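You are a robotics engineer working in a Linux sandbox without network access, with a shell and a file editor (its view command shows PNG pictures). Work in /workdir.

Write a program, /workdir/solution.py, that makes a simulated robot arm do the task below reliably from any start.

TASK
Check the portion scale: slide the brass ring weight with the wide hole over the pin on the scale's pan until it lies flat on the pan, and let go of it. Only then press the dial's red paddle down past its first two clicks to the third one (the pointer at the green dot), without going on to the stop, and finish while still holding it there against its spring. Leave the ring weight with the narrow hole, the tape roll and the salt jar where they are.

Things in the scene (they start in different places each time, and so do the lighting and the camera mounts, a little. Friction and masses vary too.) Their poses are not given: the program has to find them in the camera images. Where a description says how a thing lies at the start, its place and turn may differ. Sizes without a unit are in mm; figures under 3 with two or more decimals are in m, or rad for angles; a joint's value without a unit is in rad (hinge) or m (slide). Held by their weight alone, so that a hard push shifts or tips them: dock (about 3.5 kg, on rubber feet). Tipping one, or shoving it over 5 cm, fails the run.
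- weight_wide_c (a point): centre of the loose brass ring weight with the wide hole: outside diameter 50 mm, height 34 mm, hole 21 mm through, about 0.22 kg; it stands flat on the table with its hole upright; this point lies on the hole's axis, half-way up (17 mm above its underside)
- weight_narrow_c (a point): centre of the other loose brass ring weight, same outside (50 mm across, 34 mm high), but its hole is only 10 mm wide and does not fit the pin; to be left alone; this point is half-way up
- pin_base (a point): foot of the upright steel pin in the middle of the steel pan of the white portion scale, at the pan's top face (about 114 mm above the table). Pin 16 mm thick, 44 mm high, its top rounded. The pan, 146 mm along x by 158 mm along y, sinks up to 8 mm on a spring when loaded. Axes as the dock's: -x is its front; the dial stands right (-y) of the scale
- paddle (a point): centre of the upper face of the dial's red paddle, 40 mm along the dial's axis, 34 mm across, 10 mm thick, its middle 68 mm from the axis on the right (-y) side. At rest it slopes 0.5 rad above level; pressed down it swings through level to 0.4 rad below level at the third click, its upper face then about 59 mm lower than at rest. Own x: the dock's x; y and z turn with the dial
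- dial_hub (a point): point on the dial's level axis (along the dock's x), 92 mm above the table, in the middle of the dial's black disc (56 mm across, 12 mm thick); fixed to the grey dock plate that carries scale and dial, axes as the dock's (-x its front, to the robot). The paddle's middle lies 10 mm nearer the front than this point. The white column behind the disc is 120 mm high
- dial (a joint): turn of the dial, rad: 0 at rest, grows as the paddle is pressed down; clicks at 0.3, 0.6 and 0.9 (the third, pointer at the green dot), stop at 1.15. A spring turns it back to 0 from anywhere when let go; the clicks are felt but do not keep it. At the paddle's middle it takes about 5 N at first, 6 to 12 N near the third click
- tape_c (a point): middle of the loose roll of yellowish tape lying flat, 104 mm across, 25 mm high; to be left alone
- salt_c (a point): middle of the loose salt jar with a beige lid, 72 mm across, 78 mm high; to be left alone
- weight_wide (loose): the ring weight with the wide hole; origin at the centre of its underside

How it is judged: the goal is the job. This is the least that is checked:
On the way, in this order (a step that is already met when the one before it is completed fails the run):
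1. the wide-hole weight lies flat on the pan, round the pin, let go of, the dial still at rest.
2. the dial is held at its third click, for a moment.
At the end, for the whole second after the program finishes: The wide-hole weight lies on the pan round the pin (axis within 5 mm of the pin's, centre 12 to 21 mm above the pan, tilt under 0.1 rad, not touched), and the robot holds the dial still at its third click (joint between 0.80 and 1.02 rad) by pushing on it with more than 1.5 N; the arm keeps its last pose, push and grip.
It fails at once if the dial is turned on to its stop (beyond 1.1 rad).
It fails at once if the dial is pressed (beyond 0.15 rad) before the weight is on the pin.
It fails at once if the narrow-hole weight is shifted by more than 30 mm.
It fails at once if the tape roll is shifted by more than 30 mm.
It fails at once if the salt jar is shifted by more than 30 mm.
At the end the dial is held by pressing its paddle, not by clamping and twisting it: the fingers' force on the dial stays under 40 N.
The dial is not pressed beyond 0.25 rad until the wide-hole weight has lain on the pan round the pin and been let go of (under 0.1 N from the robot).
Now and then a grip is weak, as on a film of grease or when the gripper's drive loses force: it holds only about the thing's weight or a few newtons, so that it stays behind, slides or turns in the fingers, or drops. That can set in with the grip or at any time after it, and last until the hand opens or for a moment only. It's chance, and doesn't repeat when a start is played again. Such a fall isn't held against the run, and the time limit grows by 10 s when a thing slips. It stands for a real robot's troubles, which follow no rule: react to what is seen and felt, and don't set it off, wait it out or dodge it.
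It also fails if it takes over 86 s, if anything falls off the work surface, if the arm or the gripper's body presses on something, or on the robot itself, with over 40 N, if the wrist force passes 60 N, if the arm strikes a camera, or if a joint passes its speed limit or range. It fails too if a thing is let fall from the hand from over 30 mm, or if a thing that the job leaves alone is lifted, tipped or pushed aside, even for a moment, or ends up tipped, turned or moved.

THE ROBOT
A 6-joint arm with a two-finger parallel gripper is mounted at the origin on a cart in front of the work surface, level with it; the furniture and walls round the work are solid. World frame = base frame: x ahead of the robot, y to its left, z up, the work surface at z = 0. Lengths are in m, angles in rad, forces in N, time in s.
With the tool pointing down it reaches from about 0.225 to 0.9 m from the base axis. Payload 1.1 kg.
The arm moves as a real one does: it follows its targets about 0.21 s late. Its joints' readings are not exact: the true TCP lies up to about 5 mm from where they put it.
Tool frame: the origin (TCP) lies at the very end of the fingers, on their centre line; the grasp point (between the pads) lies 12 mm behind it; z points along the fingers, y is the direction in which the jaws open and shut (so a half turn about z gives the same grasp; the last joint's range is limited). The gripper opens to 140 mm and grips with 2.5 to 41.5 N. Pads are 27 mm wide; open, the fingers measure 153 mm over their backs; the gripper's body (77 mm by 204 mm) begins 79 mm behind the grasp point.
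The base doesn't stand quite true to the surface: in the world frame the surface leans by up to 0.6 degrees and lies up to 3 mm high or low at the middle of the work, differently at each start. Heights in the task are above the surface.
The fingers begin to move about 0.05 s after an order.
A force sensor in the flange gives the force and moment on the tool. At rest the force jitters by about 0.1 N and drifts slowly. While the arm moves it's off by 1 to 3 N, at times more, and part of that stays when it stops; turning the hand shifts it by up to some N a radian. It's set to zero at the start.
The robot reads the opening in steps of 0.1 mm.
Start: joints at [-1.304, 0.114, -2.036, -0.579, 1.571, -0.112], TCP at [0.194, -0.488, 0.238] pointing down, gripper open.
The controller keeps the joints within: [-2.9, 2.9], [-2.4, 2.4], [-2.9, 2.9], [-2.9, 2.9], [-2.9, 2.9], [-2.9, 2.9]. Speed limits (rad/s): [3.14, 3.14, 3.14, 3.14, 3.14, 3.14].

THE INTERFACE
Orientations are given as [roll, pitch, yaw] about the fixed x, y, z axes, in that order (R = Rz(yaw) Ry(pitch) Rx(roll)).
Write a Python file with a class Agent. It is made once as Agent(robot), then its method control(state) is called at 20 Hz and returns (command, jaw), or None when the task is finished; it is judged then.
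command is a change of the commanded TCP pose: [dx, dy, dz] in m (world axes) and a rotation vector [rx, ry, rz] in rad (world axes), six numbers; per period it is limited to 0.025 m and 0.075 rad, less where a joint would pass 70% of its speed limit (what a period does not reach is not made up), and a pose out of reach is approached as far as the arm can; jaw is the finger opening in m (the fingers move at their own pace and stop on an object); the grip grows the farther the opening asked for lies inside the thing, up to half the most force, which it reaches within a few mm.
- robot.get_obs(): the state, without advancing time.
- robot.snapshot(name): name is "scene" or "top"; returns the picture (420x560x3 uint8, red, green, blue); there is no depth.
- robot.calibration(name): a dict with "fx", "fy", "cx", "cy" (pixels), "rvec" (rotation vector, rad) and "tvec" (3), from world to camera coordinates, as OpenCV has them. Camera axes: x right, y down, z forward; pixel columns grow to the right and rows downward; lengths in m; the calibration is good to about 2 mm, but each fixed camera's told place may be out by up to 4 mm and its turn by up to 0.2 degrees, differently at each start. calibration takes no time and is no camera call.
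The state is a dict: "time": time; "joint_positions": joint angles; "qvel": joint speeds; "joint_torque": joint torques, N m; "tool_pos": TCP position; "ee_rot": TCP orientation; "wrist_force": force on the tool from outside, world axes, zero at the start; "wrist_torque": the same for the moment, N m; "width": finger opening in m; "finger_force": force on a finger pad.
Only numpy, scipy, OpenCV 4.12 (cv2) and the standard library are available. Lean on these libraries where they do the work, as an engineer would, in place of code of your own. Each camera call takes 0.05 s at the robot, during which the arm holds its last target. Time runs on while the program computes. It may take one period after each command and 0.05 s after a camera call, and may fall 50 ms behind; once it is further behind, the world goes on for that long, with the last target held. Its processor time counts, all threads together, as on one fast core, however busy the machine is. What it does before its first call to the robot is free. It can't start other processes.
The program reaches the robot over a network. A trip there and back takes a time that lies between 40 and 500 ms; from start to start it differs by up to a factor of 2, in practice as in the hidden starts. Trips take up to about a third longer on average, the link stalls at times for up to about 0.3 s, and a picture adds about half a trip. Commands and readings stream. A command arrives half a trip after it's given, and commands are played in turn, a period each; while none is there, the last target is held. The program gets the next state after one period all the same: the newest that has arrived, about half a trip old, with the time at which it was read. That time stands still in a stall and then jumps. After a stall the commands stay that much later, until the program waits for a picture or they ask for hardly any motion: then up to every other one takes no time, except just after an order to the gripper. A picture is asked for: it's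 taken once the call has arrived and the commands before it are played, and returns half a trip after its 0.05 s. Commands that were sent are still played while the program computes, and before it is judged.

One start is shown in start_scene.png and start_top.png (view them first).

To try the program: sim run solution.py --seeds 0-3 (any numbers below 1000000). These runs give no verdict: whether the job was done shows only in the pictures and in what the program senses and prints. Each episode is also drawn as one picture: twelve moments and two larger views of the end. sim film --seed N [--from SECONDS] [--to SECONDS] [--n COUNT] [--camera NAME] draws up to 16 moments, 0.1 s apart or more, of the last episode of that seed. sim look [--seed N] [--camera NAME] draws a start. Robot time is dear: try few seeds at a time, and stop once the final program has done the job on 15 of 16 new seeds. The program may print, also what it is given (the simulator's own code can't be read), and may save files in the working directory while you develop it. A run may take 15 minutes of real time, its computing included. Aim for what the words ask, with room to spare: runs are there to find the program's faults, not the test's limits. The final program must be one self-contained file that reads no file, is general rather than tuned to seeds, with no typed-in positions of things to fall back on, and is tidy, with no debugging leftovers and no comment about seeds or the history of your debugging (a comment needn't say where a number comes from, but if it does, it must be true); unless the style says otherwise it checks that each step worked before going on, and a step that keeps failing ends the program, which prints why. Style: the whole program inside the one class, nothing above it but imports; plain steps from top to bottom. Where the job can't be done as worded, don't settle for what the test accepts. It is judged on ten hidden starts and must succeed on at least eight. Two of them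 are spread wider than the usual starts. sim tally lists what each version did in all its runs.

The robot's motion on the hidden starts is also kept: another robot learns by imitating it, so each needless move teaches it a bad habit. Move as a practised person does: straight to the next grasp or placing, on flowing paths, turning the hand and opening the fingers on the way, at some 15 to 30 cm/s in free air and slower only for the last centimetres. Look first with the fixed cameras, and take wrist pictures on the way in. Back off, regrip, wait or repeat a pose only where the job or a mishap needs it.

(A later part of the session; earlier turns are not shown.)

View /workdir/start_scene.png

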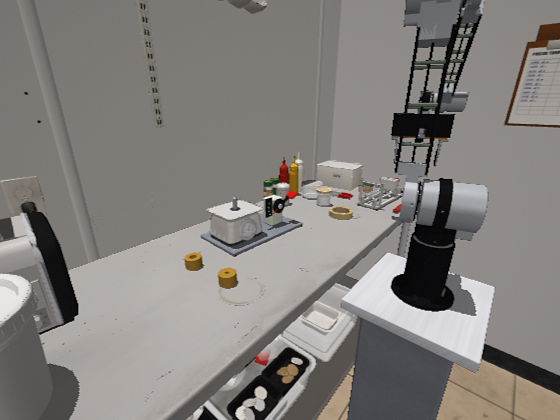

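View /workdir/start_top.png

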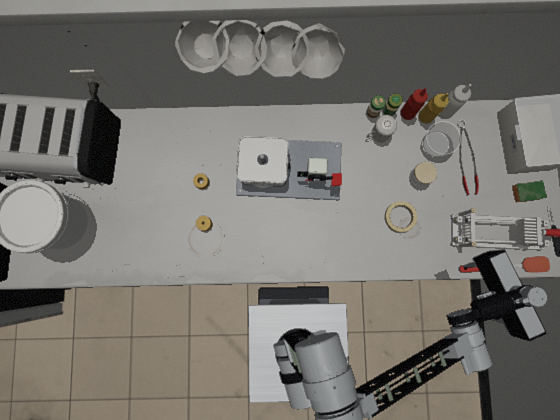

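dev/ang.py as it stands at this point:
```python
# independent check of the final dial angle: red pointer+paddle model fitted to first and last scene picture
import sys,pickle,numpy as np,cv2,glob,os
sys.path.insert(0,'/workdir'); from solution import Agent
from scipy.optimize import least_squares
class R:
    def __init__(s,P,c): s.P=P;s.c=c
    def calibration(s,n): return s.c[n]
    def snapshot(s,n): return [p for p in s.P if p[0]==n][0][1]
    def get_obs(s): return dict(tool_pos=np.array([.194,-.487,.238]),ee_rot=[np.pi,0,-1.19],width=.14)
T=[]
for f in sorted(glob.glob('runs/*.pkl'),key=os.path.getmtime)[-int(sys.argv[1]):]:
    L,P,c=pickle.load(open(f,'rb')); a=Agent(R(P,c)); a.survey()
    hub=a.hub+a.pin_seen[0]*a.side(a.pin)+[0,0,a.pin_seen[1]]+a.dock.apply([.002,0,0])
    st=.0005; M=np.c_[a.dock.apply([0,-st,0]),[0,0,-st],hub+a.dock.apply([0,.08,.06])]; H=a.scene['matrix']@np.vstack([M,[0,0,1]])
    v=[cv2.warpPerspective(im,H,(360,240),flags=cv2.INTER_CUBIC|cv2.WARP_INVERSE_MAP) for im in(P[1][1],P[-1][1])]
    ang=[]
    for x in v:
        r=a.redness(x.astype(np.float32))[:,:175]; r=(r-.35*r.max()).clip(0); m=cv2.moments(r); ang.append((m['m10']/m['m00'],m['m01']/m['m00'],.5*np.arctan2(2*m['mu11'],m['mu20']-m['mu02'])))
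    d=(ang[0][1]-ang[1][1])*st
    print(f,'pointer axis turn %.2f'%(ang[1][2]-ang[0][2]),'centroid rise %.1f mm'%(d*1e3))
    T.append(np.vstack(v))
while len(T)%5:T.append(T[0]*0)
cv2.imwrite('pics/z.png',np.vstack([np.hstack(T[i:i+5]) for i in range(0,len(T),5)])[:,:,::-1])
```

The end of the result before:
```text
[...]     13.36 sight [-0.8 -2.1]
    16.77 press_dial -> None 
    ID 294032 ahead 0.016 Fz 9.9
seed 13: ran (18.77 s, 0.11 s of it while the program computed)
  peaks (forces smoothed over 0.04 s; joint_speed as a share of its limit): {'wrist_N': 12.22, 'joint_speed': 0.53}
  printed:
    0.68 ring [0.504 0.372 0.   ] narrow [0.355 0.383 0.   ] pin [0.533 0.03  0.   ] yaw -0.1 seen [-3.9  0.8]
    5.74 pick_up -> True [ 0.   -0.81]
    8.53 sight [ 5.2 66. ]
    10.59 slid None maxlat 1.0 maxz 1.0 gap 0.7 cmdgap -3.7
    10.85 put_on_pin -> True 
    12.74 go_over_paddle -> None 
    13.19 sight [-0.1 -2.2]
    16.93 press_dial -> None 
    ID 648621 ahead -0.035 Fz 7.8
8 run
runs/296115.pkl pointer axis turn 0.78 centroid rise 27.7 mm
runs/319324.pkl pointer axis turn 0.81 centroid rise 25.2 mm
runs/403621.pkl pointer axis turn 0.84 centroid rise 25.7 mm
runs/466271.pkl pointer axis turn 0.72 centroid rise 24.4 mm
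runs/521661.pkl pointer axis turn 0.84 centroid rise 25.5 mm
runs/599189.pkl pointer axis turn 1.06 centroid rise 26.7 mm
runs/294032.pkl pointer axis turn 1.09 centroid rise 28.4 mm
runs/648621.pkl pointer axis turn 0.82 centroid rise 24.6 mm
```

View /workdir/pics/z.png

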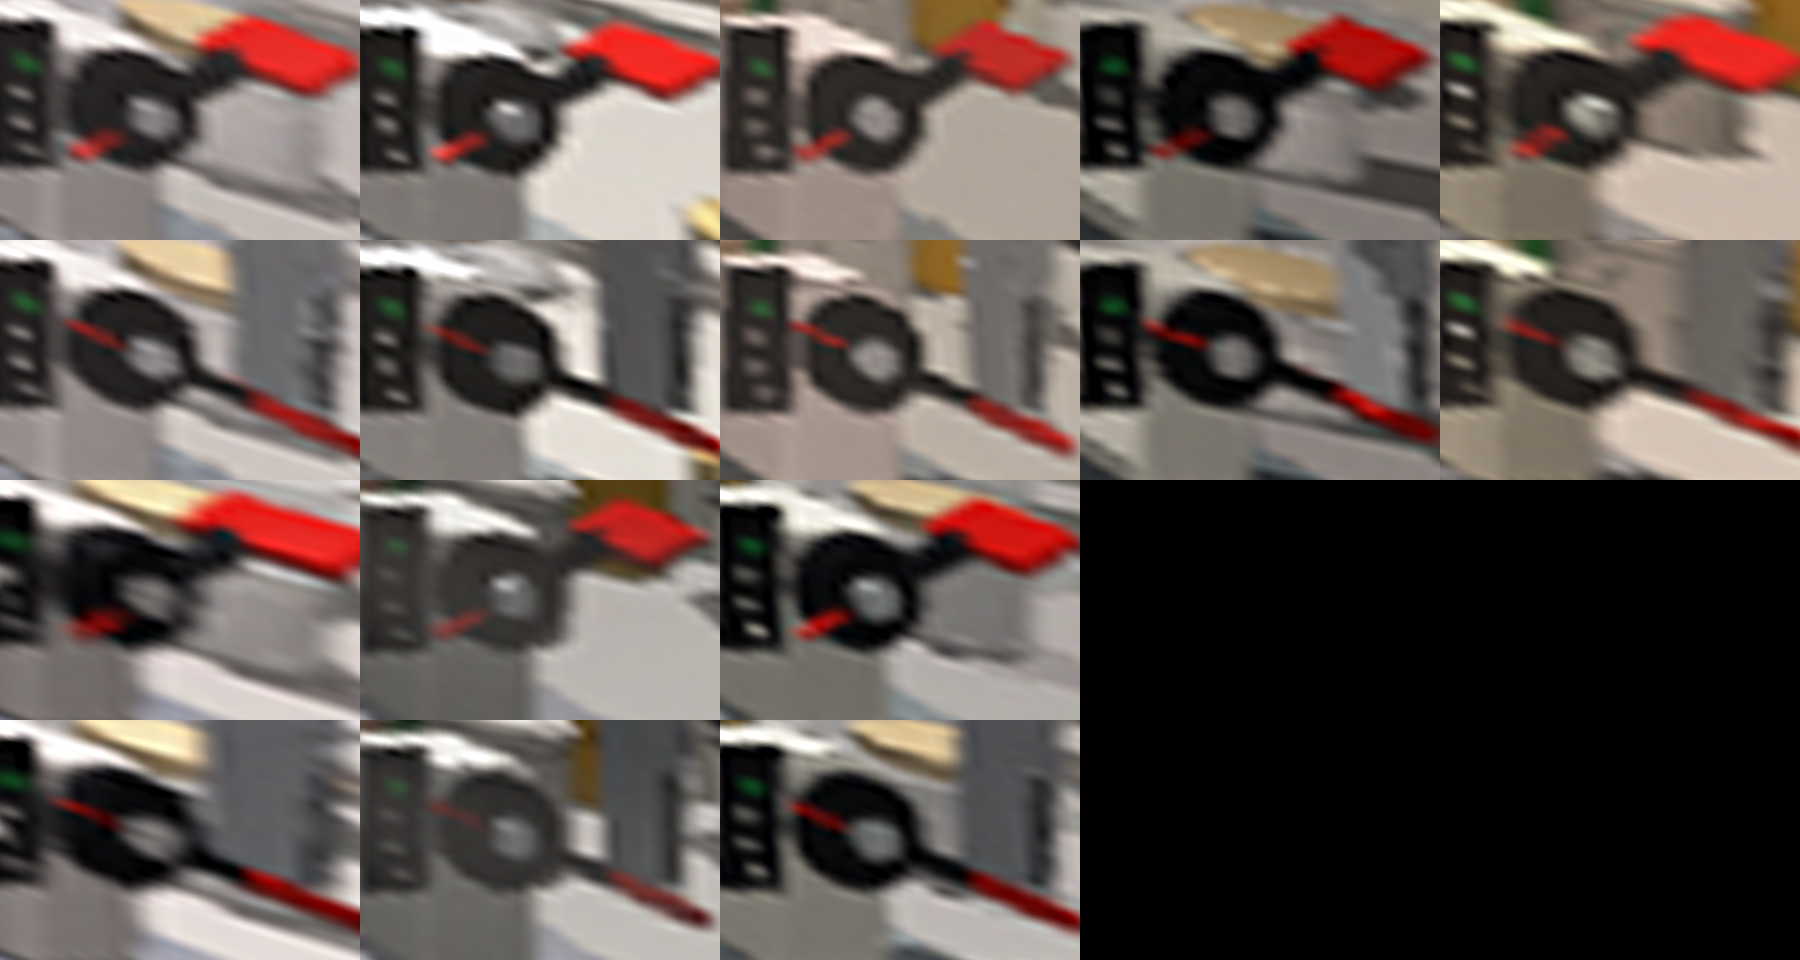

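```bash
cd /workdir; python - <<'E'
s=open('dev/ang.py').read()
i=s.index("    ang=[]"); j=s.index("    T.append")
s=s[:i]+'''    ang=[]
    for x in v:
        R_=a.redness(x.astype(np.float32)); cs=[]
        for lo,hi in((0,175),(200,420)):
            r=R_.copy(); r[:,:lo]=0; r[:,hi:]=0; r=(r>.45*r.max()).astype(np.uint8); n,lab,stt,cen=cv2.connectedComponentsWithStats(r); cs.append(cen[1+np.argmax(stt[1:,4])])
        d=cs[1]-cs[0]; ang.append(np.arctan2(d[1],d[0]))
    print(f,'seen turn %.2f'%(ang[1]-ang[0]))
'''+s[j:]
s=s.replace('(360,240)','(420,240)')
open('dev/ang.py','w').write(s)
E
python dev/ang.py 8; cat > dev/tr.py <<'E'
import pickle,numpy as np,sys
np.set_printoptions(precision=1,suppress=True,linewidth=200)
L,P,c=pickle.load(open(f'runs/{sys.argv[1]}.pkl','rb'))
for l in L:
    if float(sys.argv[2])<l['time']<float(sys.argv[3]): print(l['tag'],round(l['time'],2),l['cmd']*1e3,l['tool_pos']*1e3,l['wrist_force'],round(l['width']*1e3,1),round(l['finger_force'],1))
E
python dev/tr.py 521661 5.2 6.8; echo; python dev/tr.py 599189 6 7.5; echo;  python dev/tr.py 319324 8.7 11.9
```

```text
runs/296115.pkl seen turn 0.86
runs/319324.pkl seen turn 0.83
runs/403621.pkl seen turn 0.88
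runs/466271.pkl seen turn 0.84
runs/521661.pkl seen turn 0.83
runs/599189.pkl seen turn 0.81
runs/294032.pkl seen turn 0.87
runs/648621.pkl seen turn 0.85
pick_up 5.22 [372.  283.4  10. ] [371.9 282.4  12.8] [ 3.5 -0.7  0.2] 72.6 0.0
pick_up 5.27 [372.  283.4  10. ] [372.1 282.5  12.3] [ 3.2 -0.7  0.3] 63.2 0.0
pick_up 5.31 [372.  283.4  10. ] [372.2 282.6  12. ] [ 3.3 -0.9  0.2] 54.6 0.0
put_on_pin 5.37 [372.  283.4  10.5] [372.5 282.8  11.9] [ 2.2 -1.7  2.9] 50.1 20.8
put_on_pin 5.42 [372.  283.4  11.6] [372.7 282.9  11.9] [ 2.3 -1.7  4.3] 50.1 20.8
put_on_pin 5.47 [372.  283.4  13.9] [372.8 283.   11.9] [ 2.4 -1.6  5.1] 50.1 20.8
put_on_pin 5.53 [372.  283.4  17.4] [372.9 283.   11.9] [ 2.1 -2.   6.5] 50.1 20.8
put_on_pin 5.58 [372.  283.4  22.5] [372.8 283.   11.6] [ 3.3 -0.7 -0.1] 48.8 10.3
put_on_pin 5.62 [372.  283.4  29.2] [372.7 282.9  11.4] [ 3.5 -0.2  0.7] 48.8 9.0
put_on_pin 5.67 [372.1 283.4  36.9] [372.6 282.9  11.1] [ 3.5 -0.6  0.6] 48.8 8.9
put_on_pin 5.72 [373.1 282.5  45.1] [372.5 282.9  11. ] [ 3.7 -0.5  0.7] 48.8 8.9
put_on_pin 5.78 [375.5 280.4  53.5] [372.5 282.9  11. ] [ 3.6 -0.5  0.7] 48.8 8.9
put_on_pin 5.81 [379.3 277.1  62.4] [372.5 282.9  11. ] [ 3.7 -0.6  0.8] 48.8 8.9
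put_on_pin 5.88 [384.6 272.4  71.7] [372.4 282.8  11. ] [ 3.4 -0.5 -0. ] 48.8 8.9
put_on_pin 5.92 [391.2 266.7  81.3] [372.1 282.6  11.1] [ 3.2 -1.  -0.8] 48.8 8.9
put_on_pin 5.96 [398.8 260.1  90.6] [371.8 282.4  11.8] [ 3.6 -0.8 -1. ] 48.8 8.9
put_on_pin 6.03 [406.9 253.   99.5] [371.6 282.3  14.7] [ 3.4 -1.2 -1.8] 48.7 8.9
put_on_pin 6.05 [415.4 245.6 107.8] [371.6 282.3  16.3] [ 2.7 -1.9 -2. ] 48.7 8.9
put_on_pin 6.11 [424.1 238.  115.7] [371.4 282.2  21.3] [ 3.4 -1.5 -1.1] 48.7 8.9
put_on_pin 6.17 [433.  230.2 123.2] [371.4 282.2  28.9] [ 3.2 -0.4 -1.4] 48.5 8.9
put_on_pin 6.22 [433.  230.2 123.2] [371.9 281.9  35.6] [ 2.8 -0.3 -0.4] 39.0 0.0
put_on_pin 6.25 [433.  230.2 123.2] [372.6 281.6  39.3] [ 2.4 -0.4 -0.2] 35.4 0.0
put_on_pin 6.31 [433.  230.2 123.2] [375.1 279.9  48.5] [ 3.   0.7 -0.5] 31.5 0.0
put_on_pin 6.36 [433.  230.2 123.2] [378.4 277.4  56.9] [ 3.5  0.2 -1.1] 30.5 0.0
find_again 6.42 [433.  230.2 123.2] [383.7 273.1  67.1] [ 2.7 -0.9 -0.4] 30.1 0.0
find_again 6.47 [433.  230.2 123.2] [390.6 267.6  77.6] [ 3.  -0.9  0.3] 30.1 0.0
find_again 6.52 [433.  230.2 123.2] [396.2 263.   85.1] [ 3.  -0.9  0.1] 30.0 0.0
find_again 6.56 [433.  230.2 123.2] [402.3 258.   92.4] [ 3.2  0.  -0.8] 30.0 0.0
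find_again 6.62 [433.  230.2 123.9] [411.4 250.4 102.3] [4.1 1.  0.4] 30.0 0.0

pick_up 6.03 [492.1 357.6  10. ] [492.3 357.4  11.2] [-0.2  1.3 -0.3] 68.1 0.0
pick_up 6.07 [492.1 357.6  10. ] [492.2 357.3  11. ] [-2.  -0.4  0.5] 59.9 0.5
put_on_pin 6.12 [492.1 357.6  10.5] [492.3 357.5  10.9] [ 1.5  2.2 -1.6] 49.5 13.2
put_on_pin 6.17 [492.1 357.6  11.6] [492.4 357.5  10.9] [-1.2  0.2  2.3] 49.4 20.8
put_on_pin 6.22 [492.1 357.6  13.9] [492.4 357.5  10.9] [-1.1  0.4  2. ] 49.4 20.8
put_on_pin 6.27 [492.1 357.6  17.4] [492.4 357.5  10.9] [-1.   0.2  2.5] 49.4 20.8
put_on_pin 6.33 [492.1 357.6  22.5] [492.5 357.6  10.9] [-1.4 -0.1  3.3] 49.4 20.8
put_on_pin 6.38 [492.1 357.6  29.2] [492.5 357.6  10.9] [-1.4 -0.1  3.9] 49.4 20.8
put_on_pin 6.42 [492.1 357.5  36.6] [492.5 357.6  10.9] [-1.7 -0.2  4.1] 49.4 20.8
put_on_pin 6.47 [492.1 356.1  44.3] [492.6 357.6  10.9] [-1.6 -0.2  4.4] 49.4 20.8
put_on_pin 6.53 [492.3 352.9  52.1] [492.6 357.7  10.9] [-1.6 -0.3  5.1] 49.4 20.8
put_on_pin 6.58 [492.5 347.8  60.3] [492.6 357.7  10.9] [-1.4 -0.1  4.9] 49.4 20.8
put_on_pin 6.62 [492.8 340.8  68.9] [492.6 357.7  10.9] [-1.5 -0.2  4.9] 49.4 20.8
put_on_pin 6.67 [493.2 331.9  77.7] [492.6 357.7  10.9] [-0.6  0.4  2.1] 49.4 20.8
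put_on_pin 6.7 [493.6 321.6  86.4] [492.5 357.6  10.9] [ 0.2  0.9 -0.8] 48.7 20.8
put_on_pin 6.75 [494.1 310.4  94.7] [491.8 357.2  11.2] [-0.2  0.9 -3.9] 48.7 20.7
put_on_pin 6.82 [494.6 298.7 102.5] [491.4 357.   13.6] [ 0.1  1.3 -3. ] 48.7 20.7
put_on_pin 6.86 [495.1 286.8 109.8] [491.4 356.9  16.7] [ 0.1  0.8 -3.5] 48.7 20.7
put_on_pin 6.92 [495.6 274.7 116.8] [491.3 356.9  23.5] [ 0.2  0.8 -2.7] 48.5 20.7
put_on_pin 6.97 [496.1 262.4 123.4] [491.3 356.9  28.8] [-3.  -1.3  0.4] 46.8 20.2
put_on_pin 7.03 [496.1 262.4 123.4] [492.  356.6  37.8] [ 0.   1.3 -1.9] 35.0 0.0
put_on_pin 7.08 [496.1 262.4 123.4] [492.7 354.9  45.9] [ 0.4  1.3 -1.5] 31.7 0.0
put_on_pin 7.12 [496.1 262.4 123.4] [493.2 351.4  53.9] [-0.   1.2 -1.7] 30.7 0.0
put_on_pin 7.17 [496.1 262.4 123.4] [493.4 347.2  60.7] [ 0.5  1.5 -1.2] 30.2 0.0
find_again 7.21 [496.1 262.4 123.4] [493.7 341.9  67.6] [ 0.3  1.  -0.6] 30.1 0.0
find_again 7.28 [496.1 262.4 123.4] [494.4 331.2  78.8] [ 0.   1.1 -1. ] 30.1 0.0
find_again 7.33 [496.1 262.4 123.4] [495.  321.8  87.2] [-0.3  0.9  0.1] 30.0 0.0
find_again 7.38 [496.1 262.4 123.4] [495.6 311.5  95.3] [ 0.4  0.3 -0.6] 30.0 0.0
find_again 7.42 [496.1 262.4 124.1] [496.2 300.6 103.1] [-0.9  1.5 -0.3] 30.0 0.0

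slide 9.05 [490.6  25.3 185. ] [491.2  25.3 188.9] [-0.4  1.6 -2.1] 50.3 20.7
slide 9.07 [489.8  24.5 182. ] [491.2  25.3 188.9] [-0.5  1.7 -2. ] 50.3 20.7
slide 9.14 [488.8  23.4 179. ] [491.2  25.2 188.8] [-0.4  1.5 -2. ] 50.3 20.7
slide 9.19 [487.8  22.3 176. ] [491.2  25.1 188.8] [-0.5  1.7 -2. ] 50.3 20.7
slide 9.24 [487.   21.5 173. ] [491.1  25.1 188.8] [-0.6  1.4 -1.9] 50.3 20.7
slide 9.29 [486.6  21.1 170. ] [491.1  25.  188.8] [-0.7  1.4 -2.2] 50.3 20.7
slide 9.33 [486.6  21.1 167. ] [491.1  25.  188.8] [-0.7  1.3 -2.3] 50.3 20.7
slide 9.38 [486.6  21.1 164. ] [491.1  25.  188.8] [-0.8  1.5 -2.1] 50.3 20.7
slide 9.43 [486.6  21.1 161. ] [491.1  25.  188.8] [-1.   1.4 -2.2] 50.3 20.7
slide 9.47 [486.6  21.1 158. ] [491.2  24.9 188.7] [-0.9  1.4 -1.8] 50.3 20.7
slide 9.53 [486.6  21.1 155. ] [491.2  24.9 188.1] [-0.8  1.9 -1.6] 50.3 20.7
slide 9.58 [486.6  21.1 152. ] [491.1  24.6 187.2] [-0.4  1.9 -1.6] 50.3 20.7
slide 9.63 [486.6  21.1 149.5] [490.8  24.2 185.5] [-0.7  1.5 -0.9] 50.3 20.7
slide 9.68 [486.6  21.1 147.5] [490.1  23.6 183.3] [-0.8  0.9 -1.3] 50.3 20.7
slide 9.74 [486.6  21.1 146.1] [489.1  22.9 180.5] [-1.3  0.6 -1.8] 50.3 20.7
slide 9.8 [486.6  21.1 145. ] [488.3  22.1 177.8] [-0.9  0.9 -1.7] 50.3 20.7
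slide 9.85 [486.6  21.1 144.2] [487.9  21.5 175.4] [-0.3  0.7 -1.4] 50.3 20.7
slide 9.9 [486.6  21.1 143.6] [487.6  21.1 172.9] [-0.3  0.6 -1.5] 50.3 20.7
slide 9.94 [486.6  21.1 143.2] [487.4  20.9 170.6] [-0.4  0.8 -1.1] 50.3 20.7
slide 9.99 [486.6  21.1 142.8] [487.2  20.7 167.7] [-0.5  1.2 -1.5] 50.3 20.7
slide 10.04 [486.6  21.1 142.3] [487.1  20.6 164.8] [-0.6  1.2 -1.6] 50.3 20.7
slide 10.09 [486.6  21.1 141.2] [487.   20.7 161.9] [-1.7  2.5 -0.8] 50.3 20.7
slide 10.14 [486.6  21.1 139.6] [487.   21.1 158.9] [-1.9  4.2 -0.7] 50.3 20.7
slide 10.2 [486.6  21.1 137.6] [486.8  21.2 155.6] [-1.9  4.5 -1.3] 50.3 20.8
slide 10.25 [486.6  21.1 135.5] [486.8  21.3 153.1] [-1.5  6.  -0.6] 50.3 20.8
slide 10.3 [486.6  21.1 133.3] [486.8  21.3 150.9] [-1.5  6.5  0.2] 50.3 20.8
slide 10.34 [486.6  21.1 131.4] [486.8  21.3 149.4] [-1.9  6.4 -0.2] 50.3 20.8
slide 10.39 [486.6  21.1 129.5] [486.8  21.4 147.9] [-2.4  6.4  0.5] 50.3 20.8
slide 10.43 [486.6  21.1 127.8] [486.8  21.4 146.9] [-1.7  7.1  0.4] 50.3 20.8
slide 10.48 [486.6  21.1 126.3] [486.8  21.4 145.8] [-2.   7.3  0.4] 50.3 20.8
slide 10.55 [486.6  21.1 125. ] [486.8  21.4 144.8] [-2.1  7.2  0.7] 50.3 20.7
slide 10.58 [486.6  21.1 123.8] [486.8  21.5 144.4] [-2.2  7.5  0.6] 50.3 20.8
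slide 10.63 [486.6  21.1 122.8] [486.8  21.5 143.7] [-2.5  7.2  1. ] 50.3 20.8
slide 10.69 [486.6  21.1 121.9] [486.9  21.5 142.6] [-2.6  7.6  1.2] 50.3 20.7
slide 10.74 [486.6  21.1 121.1] [486.9  21.5 141.4] [-2.9  7.5  0.8] 50.3 20.7
slide 10.78 [486.6  21.1 120.5] [486.8  21.6 140.1] [-3.   7.4  1.2] 50.3 20.7
slide 10.85 [486.6  21.1 120. ] [486.8  21.6 137.8] [-2.8  8.3  1.2] 50.3 20.7
slide 10.89 [486.6  21.1 119.6] [486.8  21.6 136.2] [-2.8  8.6  1. ] 50.3 20.7
slide 10.94 [486.6  21.1 119.2] [486.8  21.7 134.3] [-2.2  8.5  0.9] 50.3 20.7
slide 10.99 [486.6  21.1 119. ] [486.8  21.7 132.4] [-1.9  8.9  0.7] 50.3 20.7
slide 11.03 [486.6  21.1 118.7] [486.8  21.7 131. ] [-1.9  8.9  0.8] 50.3 20.7
slide 11.08 [486.6  21.1 118.5] [486.8  21.7 129.3] [-2.3  8.9  0.5] 50.3 20.7
slide 11.1 [486.6  21.1 118.3] [486.8  21.8 128.8] [-2.5  8.9  0.5] 50.3 20.7
slide 11.15 [486.6  21.1 118.2] [486.8  21.8 127.3] [-2.5  8.4  0.8] 50.3 20.7
slide 11.25 [486.6  21.1 118. ] [486.8  21.8 124.8] [-2.7  8.4  1. ] 50.3 20.7
slide 11.3 [486.6  21.1 117.8] [486.8  21.8 123.8] [-2.4  8.4  0.9] 50.3 20.7
slide 11.35 [486.6  21.1 117.6] [486.8  21.8 122.9] [-2.   8.1  0.9] 50.3 20.7
slide 11.37 [486.6  21.1 117.4] [486.8  21.8 122.6] [-2.   8.2  0.5] 50.3 20.7
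slide 11.37 [486.6  21.1 117.3] [486.8  21.8 122.6] [-2.   8.2  0.5] 50.3 20.7
slide 11.37 [486.6  21.1 117.1] [486.8  21.8 122.6] [-2.   8.2  0.5] 50.3 20.7
slide 11.37 [486.6  21.1 117. ] [486.8  21.8 122.6] [-2.   8.2  0.5] 50.3 20.7
slide 11.37 [486.6  21.1 116.8] [486.8  21.8 122.6] [-2.   8.2  0.5] 50.3 20.7
rel 11.62 [486.6  21.1 116.8] [486.8  21.9 120.2] [-3.   7.7  2.6] 50.3 20.7
rel 11.65 [486.6  21.1 116.8] [486.8  21.9 120. ] [-3.1  8.   2.8] 50.3 20.7
rel 11.74 [486.6  21.1 116.8] [486.8  21.9 119.6] [-3.6  7.8  3.2] 50.3 20.7
rel 11.79 [486.6  21.1 116.8] [486.8  21.9 119.5] [-3.3  7.9  3.2] 50.3 20.7
rel 11.83 [486.6  21.1 116.8] [486.8  21.9 119.4] [-3.5  8.1  3.3] 50.3 20.7
```

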